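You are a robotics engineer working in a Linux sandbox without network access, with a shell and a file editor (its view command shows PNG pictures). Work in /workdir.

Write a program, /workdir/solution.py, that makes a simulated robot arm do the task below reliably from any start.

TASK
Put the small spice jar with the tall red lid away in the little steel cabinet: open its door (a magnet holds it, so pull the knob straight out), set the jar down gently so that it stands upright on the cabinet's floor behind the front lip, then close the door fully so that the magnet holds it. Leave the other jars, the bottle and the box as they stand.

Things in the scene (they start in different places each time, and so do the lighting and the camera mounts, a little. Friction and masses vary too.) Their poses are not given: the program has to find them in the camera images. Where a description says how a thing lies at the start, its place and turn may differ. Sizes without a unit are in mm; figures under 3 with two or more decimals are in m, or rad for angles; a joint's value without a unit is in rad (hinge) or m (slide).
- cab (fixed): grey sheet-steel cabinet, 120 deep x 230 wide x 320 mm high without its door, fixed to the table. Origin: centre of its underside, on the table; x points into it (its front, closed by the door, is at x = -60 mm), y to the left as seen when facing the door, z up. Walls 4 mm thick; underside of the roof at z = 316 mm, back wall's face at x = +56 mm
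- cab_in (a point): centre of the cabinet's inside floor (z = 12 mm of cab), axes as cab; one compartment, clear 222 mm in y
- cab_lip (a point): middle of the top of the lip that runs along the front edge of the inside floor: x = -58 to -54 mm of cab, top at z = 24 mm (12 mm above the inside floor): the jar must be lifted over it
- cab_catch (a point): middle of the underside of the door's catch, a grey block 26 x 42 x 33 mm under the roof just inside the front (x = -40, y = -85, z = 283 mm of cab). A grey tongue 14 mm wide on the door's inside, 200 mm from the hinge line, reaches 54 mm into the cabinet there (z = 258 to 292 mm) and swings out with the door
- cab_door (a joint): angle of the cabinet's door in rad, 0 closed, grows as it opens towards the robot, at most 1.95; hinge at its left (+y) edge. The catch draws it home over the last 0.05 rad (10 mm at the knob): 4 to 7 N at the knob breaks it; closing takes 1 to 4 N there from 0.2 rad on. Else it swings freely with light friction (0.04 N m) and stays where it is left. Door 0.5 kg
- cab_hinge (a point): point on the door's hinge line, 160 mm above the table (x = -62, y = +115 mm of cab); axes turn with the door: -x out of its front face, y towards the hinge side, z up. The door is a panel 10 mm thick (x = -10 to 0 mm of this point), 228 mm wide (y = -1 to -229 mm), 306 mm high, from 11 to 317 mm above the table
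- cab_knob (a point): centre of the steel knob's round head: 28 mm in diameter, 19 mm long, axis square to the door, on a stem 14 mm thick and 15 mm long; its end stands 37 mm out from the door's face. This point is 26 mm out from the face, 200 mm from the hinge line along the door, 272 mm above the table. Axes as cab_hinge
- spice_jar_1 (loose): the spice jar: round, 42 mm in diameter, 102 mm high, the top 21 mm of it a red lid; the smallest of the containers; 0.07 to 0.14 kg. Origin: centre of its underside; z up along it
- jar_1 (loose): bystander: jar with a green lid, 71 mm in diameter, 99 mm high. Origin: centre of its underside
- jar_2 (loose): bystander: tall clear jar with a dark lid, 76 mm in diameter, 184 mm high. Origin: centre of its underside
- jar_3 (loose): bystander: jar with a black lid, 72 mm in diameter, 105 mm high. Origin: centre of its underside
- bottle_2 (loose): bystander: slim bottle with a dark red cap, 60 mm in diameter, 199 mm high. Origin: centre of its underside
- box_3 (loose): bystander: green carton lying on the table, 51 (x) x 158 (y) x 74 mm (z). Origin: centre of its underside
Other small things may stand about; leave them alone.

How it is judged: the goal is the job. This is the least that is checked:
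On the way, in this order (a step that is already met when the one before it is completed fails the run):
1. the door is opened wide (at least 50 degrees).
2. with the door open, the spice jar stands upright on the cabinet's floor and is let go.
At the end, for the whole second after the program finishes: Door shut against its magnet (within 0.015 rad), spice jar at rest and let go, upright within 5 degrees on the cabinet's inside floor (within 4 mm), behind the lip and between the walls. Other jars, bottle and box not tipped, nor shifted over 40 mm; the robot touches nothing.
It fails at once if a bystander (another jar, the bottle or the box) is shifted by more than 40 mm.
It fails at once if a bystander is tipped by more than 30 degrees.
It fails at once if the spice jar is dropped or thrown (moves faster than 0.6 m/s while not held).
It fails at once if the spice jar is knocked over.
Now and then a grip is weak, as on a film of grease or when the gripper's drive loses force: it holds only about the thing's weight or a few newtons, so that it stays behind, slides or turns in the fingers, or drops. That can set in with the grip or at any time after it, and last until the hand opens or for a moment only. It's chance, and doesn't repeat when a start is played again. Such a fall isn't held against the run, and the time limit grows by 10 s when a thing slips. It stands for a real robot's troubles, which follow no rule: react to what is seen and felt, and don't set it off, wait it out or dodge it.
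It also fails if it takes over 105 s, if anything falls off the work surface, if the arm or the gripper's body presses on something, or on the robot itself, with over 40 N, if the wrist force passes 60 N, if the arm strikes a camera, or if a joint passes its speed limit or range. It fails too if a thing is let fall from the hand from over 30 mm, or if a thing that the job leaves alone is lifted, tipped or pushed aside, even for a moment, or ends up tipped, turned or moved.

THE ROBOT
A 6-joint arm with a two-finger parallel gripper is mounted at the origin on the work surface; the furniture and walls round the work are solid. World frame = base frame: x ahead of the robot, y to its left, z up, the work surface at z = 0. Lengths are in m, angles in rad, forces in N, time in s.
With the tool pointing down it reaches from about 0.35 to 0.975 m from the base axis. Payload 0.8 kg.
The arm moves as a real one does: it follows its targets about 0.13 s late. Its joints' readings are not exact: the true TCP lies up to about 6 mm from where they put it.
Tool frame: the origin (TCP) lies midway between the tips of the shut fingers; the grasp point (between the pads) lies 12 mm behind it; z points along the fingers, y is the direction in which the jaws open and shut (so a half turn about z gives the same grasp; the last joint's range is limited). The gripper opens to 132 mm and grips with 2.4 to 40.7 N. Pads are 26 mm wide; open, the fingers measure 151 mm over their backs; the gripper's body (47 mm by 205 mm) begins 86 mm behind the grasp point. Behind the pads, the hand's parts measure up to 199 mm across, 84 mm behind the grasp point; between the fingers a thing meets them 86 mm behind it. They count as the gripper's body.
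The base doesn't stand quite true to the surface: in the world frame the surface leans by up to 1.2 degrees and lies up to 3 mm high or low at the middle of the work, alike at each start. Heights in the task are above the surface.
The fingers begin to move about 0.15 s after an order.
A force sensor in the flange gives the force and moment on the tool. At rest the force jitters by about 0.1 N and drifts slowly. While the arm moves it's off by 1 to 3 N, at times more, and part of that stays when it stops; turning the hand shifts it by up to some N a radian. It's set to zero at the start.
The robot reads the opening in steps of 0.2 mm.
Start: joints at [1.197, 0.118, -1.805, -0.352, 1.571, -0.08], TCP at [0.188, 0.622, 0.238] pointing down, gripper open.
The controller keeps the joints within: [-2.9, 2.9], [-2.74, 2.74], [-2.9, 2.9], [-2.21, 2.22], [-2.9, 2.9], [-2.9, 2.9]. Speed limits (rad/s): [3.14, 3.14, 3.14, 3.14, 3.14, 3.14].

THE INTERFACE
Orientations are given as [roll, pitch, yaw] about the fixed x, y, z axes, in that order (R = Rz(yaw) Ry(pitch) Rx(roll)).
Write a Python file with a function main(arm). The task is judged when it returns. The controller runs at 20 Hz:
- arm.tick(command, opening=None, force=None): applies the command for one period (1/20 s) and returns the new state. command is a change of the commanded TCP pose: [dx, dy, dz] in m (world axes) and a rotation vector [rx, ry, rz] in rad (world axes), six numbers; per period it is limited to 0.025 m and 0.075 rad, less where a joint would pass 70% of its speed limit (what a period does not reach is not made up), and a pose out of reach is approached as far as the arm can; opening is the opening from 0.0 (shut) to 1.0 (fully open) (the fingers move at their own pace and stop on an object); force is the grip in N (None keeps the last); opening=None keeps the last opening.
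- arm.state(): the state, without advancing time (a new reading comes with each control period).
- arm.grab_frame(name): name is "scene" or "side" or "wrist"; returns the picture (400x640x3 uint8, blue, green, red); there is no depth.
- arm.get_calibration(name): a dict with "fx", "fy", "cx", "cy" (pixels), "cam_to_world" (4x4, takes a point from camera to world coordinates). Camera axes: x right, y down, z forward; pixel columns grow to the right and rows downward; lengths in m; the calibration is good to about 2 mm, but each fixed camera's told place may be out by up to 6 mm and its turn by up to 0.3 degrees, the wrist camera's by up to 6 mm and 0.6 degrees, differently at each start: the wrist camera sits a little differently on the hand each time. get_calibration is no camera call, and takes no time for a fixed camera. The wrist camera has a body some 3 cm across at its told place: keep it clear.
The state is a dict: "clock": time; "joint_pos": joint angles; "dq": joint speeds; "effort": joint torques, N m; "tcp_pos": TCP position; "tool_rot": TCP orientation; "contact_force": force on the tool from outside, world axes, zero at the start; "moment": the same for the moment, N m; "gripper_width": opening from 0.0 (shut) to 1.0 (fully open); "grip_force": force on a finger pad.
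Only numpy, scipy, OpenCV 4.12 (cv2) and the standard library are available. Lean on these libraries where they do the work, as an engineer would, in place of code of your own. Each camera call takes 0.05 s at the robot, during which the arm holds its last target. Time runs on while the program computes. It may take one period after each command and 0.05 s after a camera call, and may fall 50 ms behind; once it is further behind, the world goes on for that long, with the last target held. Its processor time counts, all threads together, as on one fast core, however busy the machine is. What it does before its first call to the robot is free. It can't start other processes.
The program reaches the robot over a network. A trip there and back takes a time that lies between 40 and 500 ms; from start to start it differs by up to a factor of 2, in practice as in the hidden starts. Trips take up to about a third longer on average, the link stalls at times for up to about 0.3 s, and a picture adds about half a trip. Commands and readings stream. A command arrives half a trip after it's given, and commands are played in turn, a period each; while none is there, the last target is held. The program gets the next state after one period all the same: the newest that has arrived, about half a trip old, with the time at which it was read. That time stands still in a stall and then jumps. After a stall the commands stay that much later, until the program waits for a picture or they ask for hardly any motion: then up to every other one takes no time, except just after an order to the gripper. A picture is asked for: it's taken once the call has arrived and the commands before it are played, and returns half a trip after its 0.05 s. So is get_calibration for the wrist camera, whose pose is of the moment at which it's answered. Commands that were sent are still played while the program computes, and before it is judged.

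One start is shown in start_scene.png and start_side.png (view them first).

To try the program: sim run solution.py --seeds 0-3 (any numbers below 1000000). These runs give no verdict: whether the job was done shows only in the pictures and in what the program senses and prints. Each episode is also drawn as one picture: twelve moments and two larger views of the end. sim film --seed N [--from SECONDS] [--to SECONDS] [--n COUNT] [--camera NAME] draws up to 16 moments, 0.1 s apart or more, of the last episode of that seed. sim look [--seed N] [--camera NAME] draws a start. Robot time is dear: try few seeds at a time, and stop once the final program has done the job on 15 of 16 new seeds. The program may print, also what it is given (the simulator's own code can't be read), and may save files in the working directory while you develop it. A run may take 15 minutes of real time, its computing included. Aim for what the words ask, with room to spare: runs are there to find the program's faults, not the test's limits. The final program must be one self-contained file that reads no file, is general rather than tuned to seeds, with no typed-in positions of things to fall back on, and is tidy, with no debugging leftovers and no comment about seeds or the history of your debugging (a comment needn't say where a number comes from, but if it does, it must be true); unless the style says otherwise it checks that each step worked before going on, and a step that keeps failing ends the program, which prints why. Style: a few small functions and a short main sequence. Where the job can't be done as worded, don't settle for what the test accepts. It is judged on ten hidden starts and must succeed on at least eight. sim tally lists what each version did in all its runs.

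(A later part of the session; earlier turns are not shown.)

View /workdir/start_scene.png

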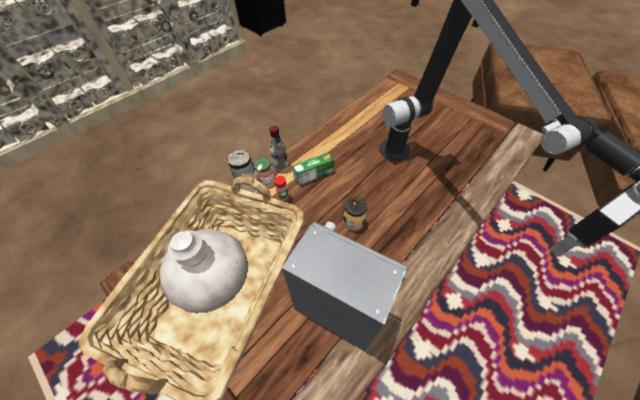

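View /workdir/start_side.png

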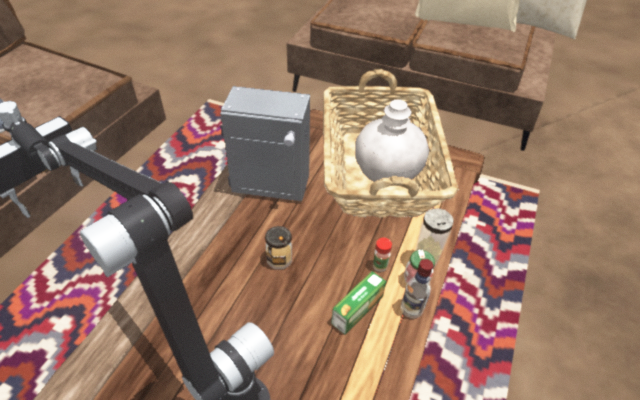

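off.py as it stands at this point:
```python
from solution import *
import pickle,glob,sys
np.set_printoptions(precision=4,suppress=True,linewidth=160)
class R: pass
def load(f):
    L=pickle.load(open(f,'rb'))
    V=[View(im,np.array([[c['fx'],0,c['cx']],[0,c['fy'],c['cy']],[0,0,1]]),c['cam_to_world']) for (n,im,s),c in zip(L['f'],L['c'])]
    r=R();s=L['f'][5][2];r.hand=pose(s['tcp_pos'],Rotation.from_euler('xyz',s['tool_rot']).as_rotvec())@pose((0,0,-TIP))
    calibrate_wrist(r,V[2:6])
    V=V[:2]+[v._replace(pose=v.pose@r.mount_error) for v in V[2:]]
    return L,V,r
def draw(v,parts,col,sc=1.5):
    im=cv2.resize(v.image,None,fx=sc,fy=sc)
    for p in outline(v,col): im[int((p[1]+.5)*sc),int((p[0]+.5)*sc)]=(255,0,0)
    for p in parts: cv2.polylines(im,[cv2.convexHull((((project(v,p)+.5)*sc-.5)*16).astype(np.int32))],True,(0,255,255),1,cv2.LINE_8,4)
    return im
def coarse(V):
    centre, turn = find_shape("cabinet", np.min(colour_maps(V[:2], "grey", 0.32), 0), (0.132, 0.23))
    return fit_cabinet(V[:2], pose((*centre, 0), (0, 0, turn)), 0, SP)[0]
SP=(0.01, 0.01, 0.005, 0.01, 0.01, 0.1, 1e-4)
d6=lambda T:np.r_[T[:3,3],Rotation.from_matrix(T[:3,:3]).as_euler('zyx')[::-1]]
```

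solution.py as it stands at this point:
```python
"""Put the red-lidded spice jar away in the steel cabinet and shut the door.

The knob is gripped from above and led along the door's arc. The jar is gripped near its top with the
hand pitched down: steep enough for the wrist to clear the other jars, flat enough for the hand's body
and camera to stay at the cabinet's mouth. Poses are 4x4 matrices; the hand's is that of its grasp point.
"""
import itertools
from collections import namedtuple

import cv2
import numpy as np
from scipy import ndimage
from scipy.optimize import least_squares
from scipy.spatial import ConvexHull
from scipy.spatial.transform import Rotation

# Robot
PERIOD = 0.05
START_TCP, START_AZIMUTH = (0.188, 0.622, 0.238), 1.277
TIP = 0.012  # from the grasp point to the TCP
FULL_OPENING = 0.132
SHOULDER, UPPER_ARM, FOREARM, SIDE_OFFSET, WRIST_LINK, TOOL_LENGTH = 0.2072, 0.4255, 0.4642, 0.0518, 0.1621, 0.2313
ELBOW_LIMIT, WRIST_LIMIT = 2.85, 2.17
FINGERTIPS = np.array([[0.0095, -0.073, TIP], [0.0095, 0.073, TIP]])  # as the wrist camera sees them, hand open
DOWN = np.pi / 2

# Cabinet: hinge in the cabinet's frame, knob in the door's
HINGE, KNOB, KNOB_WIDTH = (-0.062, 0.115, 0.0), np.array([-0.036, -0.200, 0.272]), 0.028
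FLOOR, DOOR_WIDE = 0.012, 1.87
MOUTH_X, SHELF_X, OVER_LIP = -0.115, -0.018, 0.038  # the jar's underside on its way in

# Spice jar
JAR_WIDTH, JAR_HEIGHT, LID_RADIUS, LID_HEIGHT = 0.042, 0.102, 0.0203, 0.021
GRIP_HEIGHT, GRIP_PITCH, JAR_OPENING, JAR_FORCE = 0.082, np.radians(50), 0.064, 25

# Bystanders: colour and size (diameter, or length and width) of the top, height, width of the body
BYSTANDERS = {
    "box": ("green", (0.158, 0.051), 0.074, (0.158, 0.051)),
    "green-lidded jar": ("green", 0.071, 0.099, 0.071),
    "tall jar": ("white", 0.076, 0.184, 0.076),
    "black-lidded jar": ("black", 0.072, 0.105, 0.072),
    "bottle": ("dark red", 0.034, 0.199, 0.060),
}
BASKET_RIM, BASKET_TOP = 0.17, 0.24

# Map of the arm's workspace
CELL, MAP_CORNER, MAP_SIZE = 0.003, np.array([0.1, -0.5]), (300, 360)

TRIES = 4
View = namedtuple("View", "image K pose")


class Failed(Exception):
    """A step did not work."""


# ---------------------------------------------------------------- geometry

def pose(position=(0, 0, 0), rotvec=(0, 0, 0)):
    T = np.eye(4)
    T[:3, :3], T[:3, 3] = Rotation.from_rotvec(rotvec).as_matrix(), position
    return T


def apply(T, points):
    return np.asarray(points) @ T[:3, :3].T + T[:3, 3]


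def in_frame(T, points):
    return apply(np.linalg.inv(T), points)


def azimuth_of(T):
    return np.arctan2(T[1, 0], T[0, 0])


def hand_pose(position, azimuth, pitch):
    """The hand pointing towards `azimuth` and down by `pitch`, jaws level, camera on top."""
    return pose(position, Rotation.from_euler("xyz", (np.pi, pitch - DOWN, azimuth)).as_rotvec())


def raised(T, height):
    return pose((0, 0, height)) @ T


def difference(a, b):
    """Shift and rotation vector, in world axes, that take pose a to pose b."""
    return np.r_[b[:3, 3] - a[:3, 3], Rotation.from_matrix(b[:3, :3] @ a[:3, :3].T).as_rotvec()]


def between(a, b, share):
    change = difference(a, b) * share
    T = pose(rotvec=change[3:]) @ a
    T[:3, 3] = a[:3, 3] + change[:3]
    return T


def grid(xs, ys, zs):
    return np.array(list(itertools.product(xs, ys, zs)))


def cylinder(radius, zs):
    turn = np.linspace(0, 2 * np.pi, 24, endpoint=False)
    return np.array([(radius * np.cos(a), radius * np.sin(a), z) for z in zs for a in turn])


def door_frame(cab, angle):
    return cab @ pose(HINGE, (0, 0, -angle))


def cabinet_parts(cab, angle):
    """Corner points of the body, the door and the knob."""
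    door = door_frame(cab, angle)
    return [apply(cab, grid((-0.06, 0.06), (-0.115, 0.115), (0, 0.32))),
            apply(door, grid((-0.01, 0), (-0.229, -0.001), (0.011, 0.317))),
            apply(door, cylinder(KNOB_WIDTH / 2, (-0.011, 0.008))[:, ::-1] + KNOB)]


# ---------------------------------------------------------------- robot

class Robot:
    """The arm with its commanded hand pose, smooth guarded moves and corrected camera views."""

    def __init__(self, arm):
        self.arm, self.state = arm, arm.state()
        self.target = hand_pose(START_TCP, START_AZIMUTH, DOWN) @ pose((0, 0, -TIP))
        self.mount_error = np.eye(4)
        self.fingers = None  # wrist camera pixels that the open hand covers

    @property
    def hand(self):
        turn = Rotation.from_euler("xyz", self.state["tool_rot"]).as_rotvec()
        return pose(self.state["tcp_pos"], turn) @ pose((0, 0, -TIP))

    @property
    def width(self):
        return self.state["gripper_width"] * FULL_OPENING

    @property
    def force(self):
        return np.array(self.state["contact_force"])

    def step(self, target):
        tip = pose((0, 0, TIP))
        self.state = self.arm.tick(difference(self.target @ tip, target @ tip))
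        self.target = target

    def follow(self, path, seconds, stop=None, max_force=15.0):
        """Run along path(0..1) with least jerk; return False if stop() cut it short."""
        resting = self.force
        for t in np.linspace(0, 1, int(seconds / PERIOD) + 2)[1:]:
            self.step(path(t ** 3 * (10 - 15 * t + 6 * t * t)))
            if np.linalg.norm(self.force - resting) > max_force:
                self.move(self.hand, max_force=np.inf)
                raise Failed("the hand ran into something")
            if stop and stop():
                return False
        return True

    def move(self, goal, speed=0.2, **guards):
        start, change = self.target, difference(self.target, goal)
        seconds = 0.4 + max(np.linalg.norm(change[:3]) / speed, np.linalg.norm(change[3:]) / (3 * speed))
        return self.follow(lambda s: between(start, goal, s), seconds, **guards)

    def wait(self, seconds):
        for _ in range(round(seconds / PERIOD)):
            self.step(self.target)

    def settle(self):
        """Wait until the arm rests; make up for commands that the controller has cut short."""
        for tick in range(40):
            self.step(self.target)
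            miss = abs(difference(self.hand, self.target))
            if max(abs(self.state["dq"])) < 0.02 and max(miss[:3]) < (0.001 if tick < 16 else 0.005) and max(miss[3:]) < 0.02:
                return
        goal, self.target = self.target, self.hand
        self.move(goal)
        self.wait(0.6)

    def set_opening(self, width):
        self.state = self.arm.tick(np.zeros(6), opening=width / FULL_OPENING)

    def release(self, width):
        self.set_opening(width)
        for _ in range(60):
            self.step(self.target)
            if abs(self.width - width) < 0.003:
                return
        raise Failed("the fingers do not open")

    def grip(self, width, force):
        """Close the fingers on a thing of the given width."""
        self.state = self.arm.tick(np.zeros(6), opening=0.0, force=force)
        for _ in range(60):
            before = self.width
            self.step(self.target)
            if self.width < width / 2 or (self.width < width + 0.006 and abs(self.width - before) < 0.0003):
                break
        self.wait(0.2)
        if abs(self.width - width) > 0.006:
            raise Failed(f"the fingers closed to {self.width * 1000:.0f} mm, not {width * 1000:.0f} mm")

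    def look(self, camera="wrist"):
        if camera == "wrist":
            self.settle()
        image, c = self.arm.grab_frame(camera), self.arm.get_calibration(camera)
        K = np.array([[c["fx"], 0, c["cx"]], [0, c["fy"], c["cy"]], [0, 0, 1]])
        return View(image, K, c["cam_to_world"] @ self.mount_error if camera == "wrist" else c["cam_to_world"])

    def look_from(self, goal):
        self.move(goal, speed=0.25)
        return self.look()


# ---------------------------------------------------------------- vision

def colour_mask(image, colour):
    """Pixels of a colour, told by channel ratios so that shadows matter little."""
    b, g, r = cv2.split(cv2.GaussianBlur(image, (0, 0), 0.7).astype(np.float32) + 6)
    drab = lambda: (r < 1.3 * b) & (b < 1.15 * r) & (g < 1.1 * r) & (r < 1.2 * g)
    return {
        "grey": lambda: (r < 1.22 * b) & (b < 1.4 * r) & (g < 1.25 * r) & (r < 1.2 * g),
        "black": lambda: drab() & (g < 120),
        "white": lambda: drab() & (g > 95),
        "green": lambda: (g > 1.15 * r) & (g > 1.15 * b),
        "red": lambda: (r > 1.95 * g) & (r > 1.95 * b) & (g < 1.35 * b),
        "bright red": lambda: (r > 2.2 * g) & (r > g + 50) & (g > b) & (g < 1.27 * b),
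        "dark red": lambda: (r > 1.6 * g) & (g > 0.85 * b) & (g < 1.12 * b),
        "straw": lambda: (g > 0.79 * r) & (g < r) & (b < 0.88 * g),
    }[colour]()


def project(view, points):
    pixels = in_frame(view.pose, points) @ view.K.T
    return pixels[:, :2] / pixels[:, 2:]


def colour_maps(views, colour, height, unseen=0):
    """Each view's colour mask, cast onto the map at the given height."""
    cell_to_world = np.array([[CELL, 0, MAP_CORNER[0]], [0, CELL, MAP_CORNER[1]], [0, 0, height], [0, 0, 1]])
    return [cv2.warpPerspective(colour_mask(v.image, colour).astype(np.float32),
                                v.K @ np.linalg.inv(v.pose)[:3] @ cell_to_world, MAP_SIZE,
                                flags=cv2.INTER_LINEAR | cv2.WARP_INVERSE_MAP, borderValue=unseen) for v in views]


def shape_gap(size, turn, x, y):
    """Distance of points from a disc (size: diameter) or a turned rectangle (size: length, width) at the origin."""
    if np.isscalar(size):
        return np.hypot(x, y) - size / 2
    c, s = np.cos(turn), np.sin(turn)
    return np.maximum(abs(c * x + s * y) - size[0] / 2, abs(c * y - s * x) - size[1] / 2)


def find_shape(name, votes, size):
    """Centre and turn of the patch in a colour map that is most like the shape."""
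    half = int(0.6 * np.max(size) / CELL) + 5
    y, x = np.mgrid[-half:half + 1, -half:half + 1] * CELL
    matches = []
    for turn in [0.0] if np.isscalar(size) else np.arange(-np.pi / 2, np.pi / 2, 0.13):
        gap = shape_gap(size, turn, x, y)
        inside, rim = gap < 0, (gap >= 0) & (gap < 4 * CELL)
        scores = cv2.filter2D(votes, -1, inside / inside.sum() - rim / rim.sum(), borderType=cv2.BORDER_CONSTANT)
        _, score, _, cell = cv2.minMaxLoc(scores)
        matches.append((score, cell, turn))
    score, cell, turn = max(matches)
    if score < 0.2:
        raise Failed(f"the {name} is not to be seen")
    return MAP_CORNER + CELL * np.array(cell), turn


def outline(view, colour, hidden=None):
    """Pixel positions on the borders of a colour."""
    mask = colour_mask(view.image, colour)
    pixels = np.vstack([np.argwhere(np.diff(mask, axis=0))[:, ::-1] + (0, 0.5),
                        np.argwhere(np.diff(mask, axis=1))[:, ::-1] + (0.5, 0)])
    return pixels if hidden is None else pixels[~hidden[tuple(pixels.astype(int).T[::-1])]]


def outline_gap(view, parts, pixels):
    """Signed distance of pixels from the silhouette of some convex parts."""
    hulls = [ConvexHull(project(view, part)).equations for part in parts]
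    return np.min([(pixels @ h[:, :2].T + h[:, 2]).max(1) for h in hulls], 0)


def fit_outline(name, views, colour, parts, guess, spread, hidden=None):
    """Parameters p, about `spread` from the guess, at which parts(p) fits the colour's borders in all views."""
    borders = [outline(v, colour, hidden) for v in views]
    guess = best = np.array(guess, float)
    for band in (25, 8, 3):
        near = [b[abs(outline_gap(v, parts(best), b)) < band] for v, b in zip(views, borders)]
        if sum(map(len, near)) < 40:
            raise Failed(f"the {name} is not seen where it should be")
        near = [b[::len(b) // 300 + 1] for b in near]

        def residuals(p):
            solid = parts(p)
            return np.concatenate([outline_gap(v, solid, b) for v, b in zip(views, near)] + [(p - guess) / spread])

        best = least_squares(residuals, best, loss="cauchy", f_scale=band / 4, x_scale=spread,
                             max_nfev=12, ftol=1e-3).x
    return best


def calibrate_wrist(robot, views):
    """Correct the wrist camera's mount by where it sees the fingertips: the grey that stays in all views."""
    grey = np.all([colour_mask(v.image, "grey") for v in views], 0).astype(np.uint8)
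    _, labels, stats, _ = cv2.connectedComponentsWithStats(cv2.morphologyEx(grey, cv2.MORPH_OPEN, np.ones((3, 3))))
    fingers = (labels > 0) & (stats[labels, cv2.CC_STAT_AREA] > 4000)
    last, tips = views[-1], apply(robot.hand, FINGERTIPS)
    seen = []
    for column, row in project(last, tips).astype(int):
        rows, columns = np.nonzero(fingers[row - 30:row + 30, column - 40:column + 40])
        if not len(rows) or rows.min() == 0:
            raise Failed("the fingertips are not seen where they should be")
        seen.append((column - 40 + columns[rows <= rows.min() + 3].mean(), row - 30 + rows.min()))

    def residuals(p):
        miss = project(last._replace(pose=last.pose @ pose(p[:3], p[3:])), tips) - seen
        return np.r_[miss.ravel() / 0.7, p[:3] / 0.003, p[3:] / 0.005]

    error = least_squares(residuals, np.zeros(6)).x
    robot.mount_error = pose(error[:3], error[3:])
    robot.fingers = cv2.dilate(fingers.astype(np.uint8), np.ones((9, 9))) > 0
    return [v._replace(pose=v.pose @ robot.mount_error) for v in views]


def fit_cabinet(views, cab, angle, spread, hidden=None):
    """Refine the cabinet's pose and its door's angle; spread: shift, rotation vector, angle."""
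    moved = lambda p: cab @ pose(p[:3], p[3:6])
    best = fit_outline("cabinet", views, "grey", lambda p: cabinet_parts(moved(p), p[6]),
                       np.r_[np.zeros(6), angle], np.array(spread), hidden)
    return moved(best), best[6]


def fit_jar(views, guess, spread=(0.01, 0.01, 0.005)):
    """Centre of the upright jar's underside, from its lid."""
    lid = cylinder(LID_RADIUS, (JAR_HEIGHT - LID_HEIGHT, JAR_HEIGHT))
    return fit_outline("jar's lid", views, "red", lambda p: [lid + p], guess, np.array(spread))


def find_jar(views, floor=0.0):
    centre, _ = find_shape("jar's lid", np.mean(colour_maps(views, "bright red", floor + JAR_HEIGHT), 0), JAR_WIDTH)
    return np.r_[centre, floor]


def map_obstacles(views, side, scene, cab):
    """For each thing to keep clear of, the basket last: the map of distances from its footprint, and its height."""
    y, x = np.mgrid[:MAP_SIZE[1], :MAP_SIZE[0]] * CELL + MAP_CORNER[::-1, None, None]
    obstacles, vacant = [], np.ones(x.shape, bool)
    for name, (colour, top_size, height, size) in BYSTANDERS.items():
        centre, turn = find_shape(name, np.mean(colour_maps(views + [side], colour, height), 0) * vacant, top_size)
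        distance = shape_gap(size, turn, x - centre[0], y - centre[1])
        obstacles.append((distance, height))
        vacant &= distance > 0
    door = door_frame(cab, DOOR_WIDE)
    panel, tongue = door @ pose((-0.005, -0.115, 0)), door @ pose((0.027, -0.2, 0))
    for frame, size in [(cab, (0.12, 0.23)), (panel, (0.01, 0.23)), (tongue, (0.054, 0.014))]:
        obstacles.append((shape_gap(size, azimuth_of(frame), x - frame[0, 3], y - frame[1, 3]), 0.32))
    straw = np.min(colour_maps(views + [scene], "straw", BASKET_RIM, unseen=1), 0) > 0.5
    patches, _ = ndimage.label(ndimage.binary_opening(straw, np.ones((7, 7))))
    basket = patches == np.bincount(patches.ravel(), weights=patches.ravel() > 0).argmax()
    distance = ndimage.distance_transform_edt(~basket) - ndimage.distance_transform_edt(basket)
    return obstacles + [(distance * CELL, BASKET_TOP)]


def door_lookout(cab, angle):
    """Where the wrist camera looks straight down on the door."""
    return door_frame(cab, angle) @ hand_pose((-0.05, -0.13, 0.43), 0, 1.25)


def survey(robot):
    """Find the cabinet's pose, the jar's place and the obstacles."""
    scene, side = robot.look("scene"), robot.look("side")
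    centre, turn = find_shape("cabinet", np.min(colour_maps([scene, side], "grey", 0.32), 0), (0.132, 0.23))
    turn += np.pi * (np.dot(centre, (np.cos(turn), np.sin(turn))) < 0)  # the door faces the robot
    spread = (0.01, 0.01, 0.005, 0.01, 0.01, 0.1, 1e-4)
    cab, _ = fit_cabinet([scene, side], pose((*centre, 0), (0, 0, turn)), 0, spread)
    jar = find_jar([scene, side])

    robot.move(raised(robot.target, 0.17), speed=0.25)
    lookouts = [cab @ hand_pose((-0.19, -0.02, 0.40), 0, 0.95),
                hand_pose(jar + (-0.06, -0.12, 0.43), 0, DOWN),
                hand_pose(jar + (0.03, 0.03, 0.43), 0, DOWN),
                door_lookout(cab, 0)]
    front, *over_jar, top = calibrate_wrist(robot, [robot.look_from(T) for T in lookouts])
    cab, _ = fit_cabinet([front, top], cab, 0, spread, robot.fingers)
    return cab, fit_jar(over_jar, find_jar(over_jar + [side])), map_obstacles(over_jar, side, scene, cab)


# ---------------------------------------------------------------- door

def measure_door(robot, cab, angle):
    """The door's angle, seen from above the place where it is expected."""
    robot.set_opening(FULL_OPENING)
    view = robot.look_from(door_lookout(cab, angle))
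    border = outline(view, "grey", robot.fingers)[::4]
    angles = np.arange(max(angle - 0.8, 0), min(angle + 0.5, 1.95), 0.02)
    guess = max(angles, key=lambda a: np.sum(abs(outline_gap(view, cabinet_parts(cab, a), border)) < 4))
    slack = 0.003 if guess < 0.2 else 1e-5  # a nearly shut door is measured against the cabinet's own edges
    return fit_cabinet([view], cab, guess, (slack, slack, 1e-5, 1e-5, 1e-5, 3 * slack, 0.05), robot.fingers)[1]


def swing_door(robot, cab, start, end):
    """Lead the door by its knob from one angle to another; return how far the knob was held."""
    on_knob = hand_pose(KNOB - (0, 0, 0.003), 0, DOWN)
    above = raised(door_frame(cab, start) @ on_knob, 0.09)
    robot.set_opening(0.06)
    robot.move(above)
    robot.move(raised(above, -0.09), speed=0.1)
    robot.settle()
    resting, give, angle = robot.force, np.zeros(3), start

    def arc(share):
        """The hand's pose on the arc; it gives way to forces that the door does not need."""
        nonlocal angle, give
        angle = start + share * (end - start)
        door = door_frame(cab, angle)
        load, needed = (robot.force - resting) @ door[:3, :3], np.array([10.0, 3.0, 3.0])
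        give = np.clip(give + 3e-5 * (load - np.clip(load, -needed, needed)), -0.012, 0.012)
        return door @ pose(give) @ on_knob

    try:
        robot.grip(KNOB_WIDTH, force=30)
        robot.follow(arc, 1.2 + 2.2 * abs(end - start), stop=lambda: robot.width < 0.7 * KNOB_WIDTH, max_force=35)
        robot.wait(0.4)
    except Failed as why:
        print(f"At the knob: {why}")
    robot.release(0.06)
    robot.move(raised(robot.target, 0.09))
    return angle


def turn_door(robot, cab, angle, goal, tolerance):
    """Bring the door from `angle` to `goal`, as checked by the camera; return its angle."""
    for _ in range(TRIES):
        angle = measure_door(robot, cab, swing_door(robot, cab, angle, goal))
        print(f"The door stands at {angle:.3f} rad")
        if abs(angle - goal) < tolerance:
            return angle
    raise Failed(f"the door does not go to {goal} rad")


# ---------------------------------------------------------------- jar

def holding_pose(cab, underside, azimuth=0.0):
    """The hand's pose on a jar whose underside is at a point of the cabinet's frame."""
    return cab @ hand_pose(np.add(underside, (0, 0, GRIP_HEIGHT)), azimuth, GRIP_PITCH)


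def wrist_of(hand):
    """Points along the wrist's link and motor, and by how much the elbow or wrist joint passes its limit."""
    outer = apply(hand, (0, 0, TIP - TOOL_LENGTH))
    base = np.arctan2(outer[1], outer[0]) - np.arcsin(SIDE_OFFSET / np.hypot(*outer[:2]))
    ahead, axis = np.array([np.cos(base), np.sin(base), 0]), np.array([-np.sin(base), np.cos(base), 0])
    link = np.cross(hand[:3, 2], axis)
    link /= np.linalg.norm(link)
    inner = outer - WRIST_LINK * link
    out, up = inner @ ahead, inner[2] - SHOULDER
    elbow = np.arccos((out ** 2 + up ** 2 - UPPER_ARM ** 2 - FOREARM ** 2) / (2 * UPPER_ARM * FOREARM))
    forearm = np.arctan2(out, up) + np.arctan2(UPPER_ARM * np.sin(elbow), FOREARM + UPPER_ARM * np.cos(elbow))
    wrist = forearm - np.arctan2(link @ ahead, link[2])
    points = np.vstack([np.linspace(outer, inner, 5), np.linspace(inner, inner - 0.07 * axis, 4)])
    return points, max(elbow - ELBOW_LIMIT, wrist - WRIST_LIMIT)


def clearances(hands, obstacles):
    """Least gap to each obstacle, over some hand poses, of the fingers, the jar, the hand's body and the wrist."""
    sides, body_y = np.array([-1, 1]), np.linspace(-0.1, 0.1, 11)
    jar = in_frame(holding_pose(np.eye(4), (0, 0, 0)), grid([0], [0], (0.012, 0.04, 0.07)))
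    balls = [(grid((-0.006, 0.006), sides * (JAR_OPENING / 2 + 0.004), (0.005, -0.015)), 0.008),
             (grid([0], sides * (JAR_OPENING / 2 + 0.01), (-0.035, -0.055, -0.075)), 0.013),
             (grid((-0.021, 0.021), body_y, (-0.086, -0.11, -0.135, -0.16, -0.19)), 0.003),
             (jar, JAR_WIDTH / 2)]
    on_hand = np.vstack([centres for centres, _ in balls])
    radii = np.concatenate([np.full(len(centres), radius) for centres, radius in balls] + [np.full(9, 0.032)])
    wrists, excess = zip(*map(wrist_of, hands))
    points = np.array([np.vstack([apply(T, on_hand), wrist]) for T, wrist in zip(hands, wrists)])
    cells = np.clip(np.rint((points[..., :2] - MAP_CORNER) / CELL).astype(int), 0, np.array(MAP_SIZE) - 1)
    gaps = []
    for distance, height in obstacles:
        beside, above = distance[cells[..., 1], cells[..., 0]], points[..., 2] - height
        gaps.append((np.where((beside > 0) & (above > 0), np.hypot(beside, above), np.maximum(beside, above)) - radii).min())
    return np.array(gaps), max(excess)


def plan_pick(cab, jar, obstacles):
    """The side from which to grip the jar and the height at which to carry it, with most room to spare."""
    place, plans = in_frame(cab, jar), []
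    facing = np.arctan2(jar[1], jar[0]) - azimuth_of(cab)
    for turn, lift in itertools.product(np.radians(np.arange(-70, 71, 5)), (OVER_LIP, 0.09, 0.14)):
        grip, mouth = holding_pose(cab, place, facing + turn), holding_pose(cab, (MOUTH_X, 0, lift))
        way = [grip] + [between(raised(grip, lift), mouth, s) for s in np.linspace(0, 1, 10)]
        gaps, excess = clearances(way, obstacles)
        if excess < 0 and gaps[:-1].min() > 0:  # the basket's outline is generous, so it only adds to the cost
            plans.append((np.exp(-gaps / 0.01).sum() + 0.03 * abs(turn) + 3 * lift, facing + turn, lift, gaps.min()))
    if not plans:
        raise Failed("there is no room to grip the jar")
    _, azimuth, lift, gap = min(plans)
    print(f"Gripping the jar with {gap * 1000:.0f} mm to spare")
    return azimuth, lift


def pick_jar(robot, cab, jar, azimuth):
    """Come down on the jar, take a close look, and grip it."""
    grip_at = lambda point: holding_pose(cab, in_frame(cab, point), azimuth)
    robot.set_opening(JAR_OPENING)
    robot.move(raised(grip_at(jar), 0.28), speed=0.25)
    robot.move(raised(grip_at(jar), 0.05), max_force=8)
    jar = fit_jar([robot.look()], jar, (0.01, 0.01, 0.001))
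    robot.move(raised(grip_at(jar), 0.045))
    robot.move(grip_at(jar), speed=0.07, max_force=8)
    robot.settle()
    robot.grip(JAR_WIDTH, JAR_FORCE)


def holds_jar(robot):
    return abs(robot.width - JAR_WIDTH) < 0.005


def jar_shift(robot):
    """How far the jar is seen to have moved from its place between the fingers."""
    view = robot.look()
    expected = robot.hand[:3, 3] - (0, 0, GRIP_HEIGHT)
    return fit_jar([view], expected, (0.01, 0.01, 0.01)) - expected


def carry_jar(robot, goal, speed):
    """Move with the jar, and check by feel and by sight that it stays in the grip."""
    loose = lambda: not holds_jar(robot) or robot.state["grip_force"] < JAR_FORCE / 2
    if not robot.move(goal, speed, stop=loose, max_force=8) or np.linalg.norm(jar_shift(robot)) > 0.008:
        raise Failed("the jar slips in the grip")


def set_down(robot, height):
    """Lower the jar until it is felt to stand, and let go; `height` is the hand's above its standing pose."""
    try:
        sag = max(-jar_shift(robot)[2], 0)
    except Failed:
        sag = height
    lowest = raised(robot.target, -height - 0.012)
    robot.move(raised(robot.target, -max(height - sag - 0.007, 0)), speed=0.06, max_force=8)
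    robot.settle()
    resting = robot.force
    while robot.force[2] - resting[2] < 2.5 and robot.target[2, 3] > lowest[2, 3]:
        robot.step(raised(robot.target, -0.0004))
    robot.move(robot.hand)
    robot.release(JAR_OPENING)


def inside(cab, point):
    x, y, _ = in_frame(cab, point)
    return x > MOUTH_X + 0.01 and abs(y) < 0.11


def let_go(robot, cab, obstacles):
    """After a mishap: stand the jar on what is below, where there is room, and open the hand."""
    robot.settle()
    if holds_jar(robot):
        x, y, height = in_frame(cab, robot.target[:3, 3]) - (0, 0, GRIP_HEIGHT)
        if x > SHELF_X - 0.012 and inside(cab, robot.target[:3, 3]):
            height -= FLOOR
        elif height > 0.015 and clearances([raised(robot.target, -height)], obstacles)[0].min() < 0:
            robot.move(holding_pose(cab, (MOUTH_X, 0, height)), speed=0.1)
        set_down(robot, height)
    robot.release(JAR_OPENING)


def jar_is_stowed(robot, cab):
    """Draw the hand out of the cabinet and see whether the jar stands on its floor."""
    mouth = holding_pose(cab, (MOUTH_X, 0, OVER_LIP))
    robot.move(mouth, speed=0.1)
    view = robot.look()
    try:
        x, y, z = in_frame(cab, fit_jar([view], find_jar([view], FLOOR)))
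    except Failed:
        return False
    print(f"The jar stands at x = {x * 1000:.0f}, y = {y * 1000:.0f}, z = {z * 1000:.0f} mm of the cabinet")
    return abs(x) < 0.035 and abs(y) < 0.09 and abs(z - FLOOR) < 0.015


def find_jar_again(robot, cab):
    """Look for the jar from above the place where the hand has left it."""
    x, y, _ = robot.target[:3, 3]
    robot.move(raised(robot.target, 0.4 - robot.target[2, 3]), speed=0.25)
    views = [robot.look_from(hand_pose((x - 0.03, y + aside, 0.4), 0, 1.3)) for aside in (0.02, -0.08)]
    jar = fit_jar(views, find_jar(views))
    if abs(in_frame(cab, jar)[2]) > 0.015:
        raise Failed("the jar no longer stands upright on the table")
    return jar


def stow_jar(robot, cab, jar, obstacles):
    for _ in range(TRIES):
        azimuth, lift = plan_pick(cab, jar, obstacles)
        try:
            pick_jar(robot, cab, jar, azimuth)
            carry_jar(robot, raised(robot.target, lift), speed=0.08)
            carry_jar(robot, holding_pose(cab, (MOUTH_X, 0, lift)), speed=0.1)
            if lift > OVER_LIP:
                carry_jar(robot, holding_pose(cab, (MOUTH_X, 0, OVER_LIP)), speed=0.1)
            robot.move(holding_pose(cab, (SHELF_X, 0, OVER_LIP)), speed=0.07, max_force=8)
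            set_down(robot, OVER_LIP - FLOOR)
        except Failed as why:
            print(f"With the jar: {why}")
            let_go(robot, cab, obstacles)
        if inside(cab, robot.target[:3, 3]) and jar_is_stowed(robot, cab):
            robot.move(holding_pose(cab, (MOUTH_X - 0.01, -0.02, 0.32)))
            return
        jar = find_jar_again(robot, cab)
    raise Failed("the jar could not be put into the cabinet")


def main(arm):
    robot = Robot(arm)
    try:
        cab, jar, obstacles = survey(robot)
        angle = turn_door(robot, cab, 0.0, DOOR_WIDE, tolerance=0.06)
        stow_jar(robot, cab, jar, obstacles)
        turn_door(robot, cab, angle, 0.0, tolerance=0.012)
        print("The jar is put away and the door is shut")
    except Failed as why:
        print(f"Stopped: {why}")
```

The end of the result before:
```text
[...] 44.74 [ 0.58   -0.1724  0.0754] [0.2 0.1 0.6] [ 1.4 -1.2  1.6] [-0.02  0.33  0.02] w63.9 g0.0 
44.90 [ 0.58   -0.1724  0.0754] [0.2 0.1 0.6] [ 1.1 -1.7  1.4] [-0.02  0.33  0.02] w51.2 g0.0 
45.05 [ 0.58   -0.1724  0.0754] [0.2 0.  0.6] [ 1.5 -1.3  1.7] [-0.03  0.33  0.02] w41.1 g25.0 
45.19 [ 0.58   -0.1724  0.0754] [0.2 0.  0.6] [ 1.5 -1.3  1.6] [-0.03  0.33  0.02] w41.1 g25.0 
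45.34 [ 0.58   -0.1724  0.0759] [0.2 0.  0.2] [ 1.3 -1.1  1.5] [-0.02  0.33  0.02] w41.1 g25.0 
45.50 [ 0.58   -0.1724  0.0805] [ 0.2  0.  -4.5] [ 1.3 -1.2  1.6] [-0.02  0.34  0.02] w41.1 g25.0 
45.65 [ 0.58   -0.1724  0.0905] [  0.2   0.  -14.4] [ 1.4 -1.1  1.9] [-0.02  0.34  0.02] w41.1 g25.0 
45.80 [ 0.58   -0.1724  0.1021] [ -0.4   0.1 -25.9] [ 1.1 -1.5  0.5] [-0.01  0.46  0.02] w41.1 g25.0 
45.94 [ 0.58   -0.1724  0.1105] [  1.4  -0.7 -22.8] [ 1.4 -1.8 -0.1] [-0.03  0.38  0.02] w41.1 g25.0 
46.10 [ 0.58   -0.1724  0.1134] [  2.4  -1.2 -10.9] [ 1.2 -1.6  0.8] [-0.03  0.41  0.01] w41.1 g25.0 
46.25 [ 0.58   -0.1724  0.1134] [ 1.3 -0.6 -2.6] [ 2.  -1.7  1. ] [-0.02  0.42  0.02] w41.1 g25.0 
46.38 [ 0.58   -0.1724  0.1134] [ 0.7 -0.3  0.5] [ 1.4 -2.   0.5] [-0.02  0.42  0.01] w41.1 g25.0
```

```bash
cd /workdir; python3 - <<'E'
from off import *
L=pickle.load(open('d/r_19643483.pk','rb'));dq=np.array([s['dq'] for c,k,s in L['t']]);t=np.array([s['clock'] for c,k,s in L['t']])
j=abs(dq[2:]-2*dq[1:-1]+dq[:-2]).max(1)
for i in sorted(np.argsort(-j)[:14]): print('%.2f %.2f'%(t[i+1],j[i]),dq[i+1],L['t'][i+1][2]['gripper_width']*132)
rows=[]
for f in ['19878863','19643483','18912036','18907521']:
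  L,V,r=load(f'd/r_{f}.pk');o=[]
  for hs in [[.17],[.15],[.13],[.11],[.13,.15,.17,.19,.21]]:
    m=np.max([np.min(colour_maps(V[3:5]+V[:1],'straw',h,1),0)>.5 for h in hs],0)
    m=ndimage.binary_opening(m,np.ones((5,5)))
    im=cv2.resize(np.dstack([m*255]*3).astype(np.uint8),None,fx=3,fy=3,interpolation=0)
    cv2.circle(im,(465,518),3,(0,0,255),-1);cv2.circle(im,tuple(((find_jar(V[3:5])[:2]-MAP_CORNER)*1000).astype(int)),21,(0,255,0),1)
    o.append(im.transpose(1,0,2)[::-1,::-1][270:530,480:860])
  rows.append(np.hstack(o))
cv2.imwrite('d/v.png',np.vstack(rows))
E
```

View /workdir/d/v.png

```text
3.83 2.83 [ 0.0317 -0.005  -0.0288 -0.1235  1.1487 -0.0542] 131.96010276560372
3.88 1.82 [ 0.1498 -0.0848 -0.1506 -0.2719 -0.6712  0.1878] 131.96010276560372
4.03 1.91 [-0.778  -0.1025 -0.2768 -0.5168  0.6749 -0.0038] 131.96010276560372
4.08 2.17 [-0.6156 -0.0869 -0.2662 -0.5073 -0.5463  0.0143] 131.96010276560372
12.45 2.81 [ 0.1499 -0.1844 -0.2205 -0.1521  0.9133 -0.0598] 131.96010276560372
12.50 3.63 [ 0.2551 -0.2374 -0.3127 -0.2315 -0.9759  0.3914] 131.96010276560372
12.54 3.33 [ 0.1385 -0.2777 -0.3517 -0.2669  0.764   0.2126] 131.96010276560372
12.58 3.08 [ 0.5787 -0.2635 -0.3442 -0.3863 -0.8294  0.2985] 131.96010276560372
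12.65 2.64 [ 0.608  -0.2742 -0.3428 -0.4082  0.6544  0.245 ] 131.96010276560372
12.68 1.71 [ 0.7024 -0.2685 -0.3325 -0.4008 -0.5016  0.4799] 131.96010276560372
19.70 2.09 [ 0.0456 -0.1365 -0.1483  0.0479 -0.104  -0.5455] 22.482091582288042
19.74 1.97 [ 0.0621 -0.1045 -0.1232 -0.0016  0.6499  0.7437] 9.579325978540123
19.80 1.96 [ 0.1471 -0.1388 -0.1063  0.0334 -0.5181  0.066 ] 2.736950279582892
25.14 1.82 [-0.0757  0.2038  0.1535  0.1916 -0.5777 -0.3141] 60.017409702281995
```

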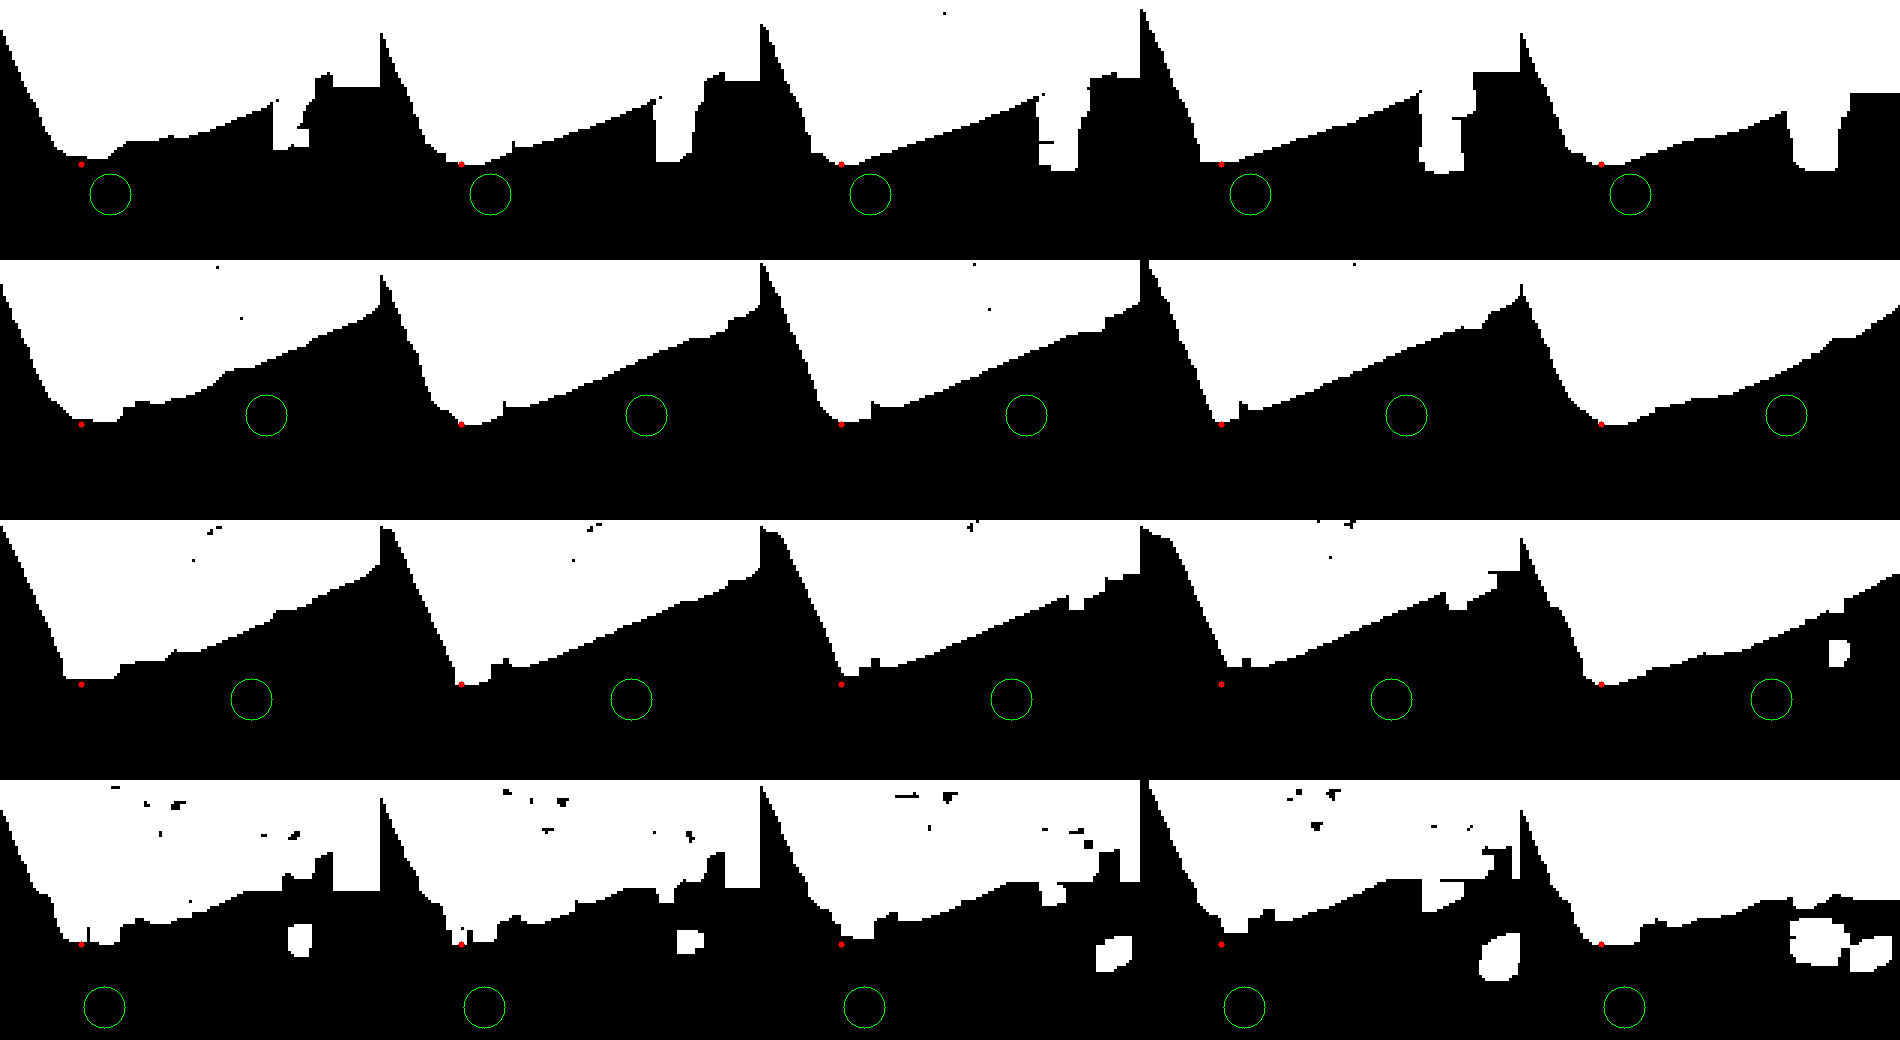

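```bash
cd /workdir; python3 - <<'E'
s=open('solution.py').read()
def rep(a,b):
    global s
    assert a in s,a
    s=s.replace(a,b)
rep("from scipy.spatial import ConvexHull","from scipy.signal.windows import tukey\nfrom scipy.spatial import ConvexHull")
rep("BASKET_RIM, BASKET_TOP = 0.17, 0.24","BASKET_RIM = (0.13, 0.23)  # heights between which its rim and handle jut out")
rep('View = namedtuple("View", "image K pose")','''View = namedtuple("View", "image K pose")
Obstacle = namedtuple("Obstacle", "distance bottom top")  # distance: map of the distance from its footprint
Plan = namedtuple("Plan", "azimuth setback lift")''')
rep('''    def follow(self, path, seconds, stop=None, max_force=15.0):
        """Run along path(0..1) with least jerk; return False if stop() cut it short."""
        resting = self.force
        for t in np.linspace(0, 1, int(seconds / PERIOD) + 2)[1:]:
            self.step(path(t ** 3 * (10 - 15 * t + 6 * t * t)))
''','''    def follow(self, path, seconds, ramp=0.5, stop=None, max_force=15.0):
        """Run along path(0..1) at an even pace with soft ramps; return False if stop() cut it short."""
        resting = self.force
        pace = tukey(int((seconds + ramp) / PERIOD) + 2, 2 * ramp / (seconds + ramp))[1:-1]
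        for share in np.cumsum(pace) / pace.sum():
            self.step(path(share))
''')
rep('''    def move(self, goal, speed=0.2, **guards):
        start, change = self.target, difference(self.target, goal)
        seconds = 0.4 + max(np.linalg.norm(change[:3]) / speed, np.linalg.norm(change[3:]) / (3 * speed))''','''    def move(self, goal, speed=0.26, **guards):
        """Move in a straight line; the top speed is low enough for the wrist to bear a stall of the link."""
        start, change = self.target, difference(self.target, goal)
        seconds = max(np.linalg.norm(change[:3]), np.linalg.norm(change[3:]) / 3.5) / speed''')
s=s.replace(", speed=0.25)",")")
rep("robot.move(raised(above, -0.09), speed=0.1)","robot.move(raised(above, -0.09), speed=0.12)")
rep("robot.follow(arc, 1.2 + 2.2 * abs(end - start), stop","robot.follow(arc, 0.3 + 1.8 * abs(end - start), ramp=1.3, stop")
a=s.index("def map_obstacles");b=s.index("def door_lookout")
s=s[:a]+'''def find_basket(views):
    """The basket's rim: the largest patch that is straw-coloured in all views at some height."""
    layers = [np.min(colour_maps(views, "straw", z, unseen=1), 0) > 0.5 for z in np.linspace(*BASKET_RIM, 6)]
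    patches, _ = ndimage.label(ndimage.binary_opening(np.any(layers, 0), np.ones((5, 5))))
    basket = patches == np.bincount(patches.ravel(), weights=patches.ravel() > 0).argmax()
    distance = ndimage.distance_transform_edt(~basket) - ndimage.distance_transform_edt(basket)
    return Obstacle(distance * CELL, *BASKET_RIM)


def map_obstacles(views, side, scene, cab):
    """The bystanders, the cabinet with its door open and, last, the basket."""
    y, x = np.mgrid[:MAP_SIZE[1], :MAP_SIZE[0]] * CELL + MAP_CORNER[::-1, None, None]
    obstacles, vacant = [], np.ones(x.shape, bool)
    for name, (colour, top_size, height, size) in BYSTANDERS.items():
        votes = np.mean(colour_maps(views + [side], colour, height), 0)
        centre, turn = find_shape(name, votes * vacant, top_size)
        obstacles.append(Obstacle(shape_gap(size, turn, x - centre[0], y - centre[1]), 0, height))
        vacant &= obstacles[-1].distance > 0
    door = door_frame(cab, DOOR_WIDE)
    panel, tongue = door @ pose((-0.005, -0.115, 0)), door @ pose((0.027, -0.2, 0))
    for frame, size in [(cab, (0.12, 0.23)), (panel, (0.01, 0.23)), (tongue, (0.054, 0.014))]:
        obstacles.append(Obstacle(shape_gap(size, azimuth_of(frame), x - frame[0, 3], y - frame[1, 3]), 0, 0.32))
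    return obstacles + [find_basket(views + [scene])]


'''+s[b:]
rep('''    for distance, height in obstacles:
        beside, above = distance[cells[..., 1], cells[..., 0]], points[..., 2] - height
        gaps.append((np.where((beside > 0) & (above > 0), np.hypot(beside, above), np.maximum(beside, above)) - radii).min())
''','''    for distance, bottom, top in obstacles:
        beside = distance[cells[..., 1], cells[..., 0]]
        beyond = np.maximum(points[..., 2] - top, bottom - points[..., 2])
        gap = np.where((beside > 0) & (beyond > 0), np.hypot(beside, beyond), np.maximum(beside, beyond))
        gaps.append((gap - radii).min())
''')
a=s.index("def plan_pick");b=s.index("def holds_jar")
s=s[:a]+'''def plan_pick(cab, jar, obstacles):
    """The side from which to grip the jar, the way in and the height to carry it at, with most room to spare."""
    place, options = in_frame(cab, jar), []
    facing = np.arctan2(jar[1], jar[0]) - azimuth_of(cab)
    for turn in np.radians(np.arange(-70, 71, 5)):
        grip, ways_in, ways_out = holding_pose(cab, place, facing + turn), {}, {}
        for setback in (0.0, 0.035):
            hover = hovering(grip, setback)
            way = [between(grip, hover, s) for s in (0, 0.33, 0.67)] + [raised(hover, z) for z in (0, 0.03, 0.07)]
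            ways_in[setback] = clearances(way, obstacles)
        for lift in (OVER_LIP, 0.09, 0.14):
            mouth = holding_pose(cab, (MOUTH_X, 0, lift))
            way = [raised(grip, lift / 2)] + [between(raised(grip, lift), mouth, s) for s in np.linspace(0, 1, 10)]
            ways_out[lift] = clearances(way, obstacles)
        for setback, lift in itertools.product(ways_in, ways_out):
            gaps, excess = map(np.array, zip(ways_in[setback], ways_out[lift]))
            if excess.max() < 0 and gaps[:, :-1].min() > 0:  # the basket's outline is generous: it only adds cost
                cost = np.exp(-gaps / 0.01).sum() + 0.05 * abs(turn) + setback + 4 * lift
                options.append((cost, gaps.min(), Plan(facing + turn, setback, lift)))
    if not options:
        raise Failed("there is no room to grip the jar")
    _, gap, plan = min(options)
    print(f"Gripping the jar with {gap * 1000:.0f} mm to spare")
    return plan


def pick_jar(robot, cab, jar, plan):
    """Come down by the jar, take a close look, and grip it."""
    grip = holding_pose(cab, in_frame(cab, jar), plan.azimuth)
    robot.set_opening(JAR_OPENING)
    robot.move(raised(hovering(grip, plan.setback), 0.23))
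    robot.move(hovering(grip, plan.setback), speed=0.16, max_force=8)
    grip[:3, 3] += fit_jar([robot.look()], jar, (0.01, 0.01, 0.001)) - jar
    robot.move(hovering(grip, plan.setback))
    robot.move(grip, speed=0.08, max_force=8)
    robot.settle()
    robot.grip(JAR_WIDTH, JAR_FORCE)


'''+s[b:]
rep('''def wrist_of(''','''def hovering(hand, setback):
    """The hand just above the jar that it held or will hold, drawn back by `setback`."""
    azimuth = azimuth_of(hand)
    return pose((-setback * np.cos(azimuth), -setback * np.sin(azimuth), 0.05)) @ hand


def wrist_of(''')
rep('''def find_jar_again(robot, cab):''','''def find_jar_again(robot, cab, plan):''')
rep('''    robot.move(raised(robot.target, 0.4 -''','''    robot.move(hovering(robot.target, plan.setback), speed=0.1)
    robot.move(raised(robot.target, 0.4 -''')
rep("jar = find_jar_again(robot, cab)","jar = find_jar_again(robot, cab, plan)")
rep('''        azimuth, lift = plan_pick(cab, jar, obstacles)
        try:
            pick_jar(robot, cab, jar, azimuth)
            carry_jar(robot, raised(robot.target, lift), speed=0.08)
            carry_jar(robot, holding_pose(cab, (MOUTH_X, 0, lift)), speed=0.1)
            if lift > OVER_LIP:
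                carry_jar(robot, holding_pose(cab, (MOUTH_X, 0, OVER_LIP)), speed=0.1)
            robot.move(holding_pose(cab, (SHELF_X, 0, OVER_LIP)), speed=0.07, max_force=8)''','''        plan = plan_pick(cab, jar, obstacles)
        try:
            pick_jar(robot, cab, jar, plan)
            carry_jar(robot, raised(robot.target, plan.lift))
            carry_jar(robot, holding_pose(cab, (MOUTH_X, 0, plan.lift)))
            if plan.lift > OVER_LIP:
                carry_jar(robot, holding_pose(cab, (MOUTH_X, 0, OVER_LIP)))
            robot.move(holding_pose(cab, (SHELF_X, 0, OVER_LIP)), speed=0.08, max_force=8)''')
rep("def carry_jar(robot, goal, speed):","def carry_jar(robot, goal):")
rep("robot.move(goal, speed, stop=loose","robot.move(goal, speed=0.11, stop=loose")
# survey view: keep the camera on the robot's side of the basket's rim
rep("hand_pose(jar + (0.03, 0.03, 0.43), 0, DOWN)","hand_pose(jar + (-0.05, 0.03, 0.43), 0, 1.4)")
open('solution.py','w').write(s)
E
cat > a12.py <<'E'
from off import *
import time
for f in sorted(glob.glob('d/r_*'))[1:]:
    if '19288184' in f: continue
    L,V,r=load(f);cab=fit_cabinet([V[2],V[5]],coarse(V),0,SP,r.fingers)[0];j=fit_jar(V[3:5],find_jar(V[3:5]+V[1:2]));ob=map_obstacles(V[3:5],V[1],V[0],cab)
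    t=time.time();p=plan_pick(cab,j,ob);t=time.time()-t;g=holding_pose(cab,in_frame(cab,j),p.azimuth);h=hovering(g,p.setback)
    c=clearances([g,h,raised(h,.03),raised(h,.07),raised(g,p.lift)],ob)
    print(f[4:-3],np.array(p),(c[0]*1000).round(),round(c[1],2),round(t,2),(clearances([holding_pose(cab,(x,0,z)) for x,z in [(SHELF_X,FLOOR),(MOUTH_X,0)]],ob)[0]*1000).round()[[3,6,7]])
E
python3 a12.py | paste - -
```

```text
Gripping the jar with 12 mm to spare	18902278 [-1.1155  0.      0.14  ] [ 28.  12. 131.  78.  27. 100. 272. 218.  25.] -0.28 0.3 [17. 13. 16.]
Gripping the jar with 13 mm to spare	18907521 [-0.4821  0.      0.038 ] [ 70. 136. 194.  23. 136.  50. 203. 149.  37.] -0.11 0.33 [40.  8. 13.]
Gripping the jar with 15 mm to spare	18908831 [-0.8963  0.      0.038 ] [ 51. 158. 162.  29. 143.  85. 225. 171.  41.] -0.2 0.26 [50. 12. 15.]
Gripping the jar with 3 mm to spare	18912036 [-0.7762  0.035   0.038 ] [ 36.  36.  21.  97.  47. 145. 312. 258.  21.] -0.2 0.24 [28. 11. 17.]
Gripping the jar with 11 mm to spare	19220306 [-0.2402  0.      0.038 ] [ 50.  30.  11. 106.  18. 197. 416. 362.  49.] -0.36 0.25 [28. 11. 16.]
Gripping the jar with 16 mm to spare	19220679 [-0.3115  0.      0.038 ] [ 52.  38.  31.  80.  21. 186. 450. 396.  40.] -0.24 0.26 [70. 11. 16.]
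Gripping the jar with 15 mm to spare	19222240 [-0.8351  0.      0.038 ] [ 46.  18. 109.  81.  89.  92. 283. 229.  42.] -0.16 0.27 [26. 10. 14.]
Gripping the jar with 14 mm to spare	19233587 [-0.5618  0.035   0.038 ] [ 48.  68.  52. 113.  64. 108. 273. 219.  17.] -0.21 0.26 [30. 10. 17.]
Gripping the jar with 15 mm to spare	19309916 [-0.6605  0.      0.038 ] [ 40.  49. 163.  46.  54. 128. 285. 231.  37.] -0.14 0.26 [41. 10. 14.]
Gripping the jar with 33 mm to spare	19321838 [-0.9641  0.      0.14  ] [ 44.  33. 126.  61.  65. 128. 297. 243.  45.] -0.15 0.25 [33. 11. 13.]
Gripping the jar with 17 mm to spare	19325595 [-0.806  0.     0.038] [ 41. 106. 141.  62. 109. 161. 236. 182.  39.] -0.13 0.31 [21. 11. 17.]
Gripping the jar with 1 mm to spare	19643483 [-0.4747  0.035   0.038 ] [ 44.  17.  23. 106.  40. 163. 408. 354.   9.] -0.25 0.32 [39. 12. 16.]
Gripping the jar with 16 mm to spare	19754138 [-0.4638  0.      0.038 ] [ 38. 110.  87.  44. 127. 165. 272. 218.  52.] -0.1 0.3 [19. 10. 16.]
Gripping the jar with 12 mm to spare	19878863 [-0.2356  0.035   0.038 ] [ 46.  89. 108.  31. 123.  88. 271. 217.  12.] -0.17 0.33 [33. 10. 13.]
Gripping the jar with 15 mm to spare	19988894 [-0.6111  0.      0.038 ] [ 15. 106. 106.  49.  95. 164. 275. 221.  75.] -0.05 0.27 [23. 11. 16.]
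```

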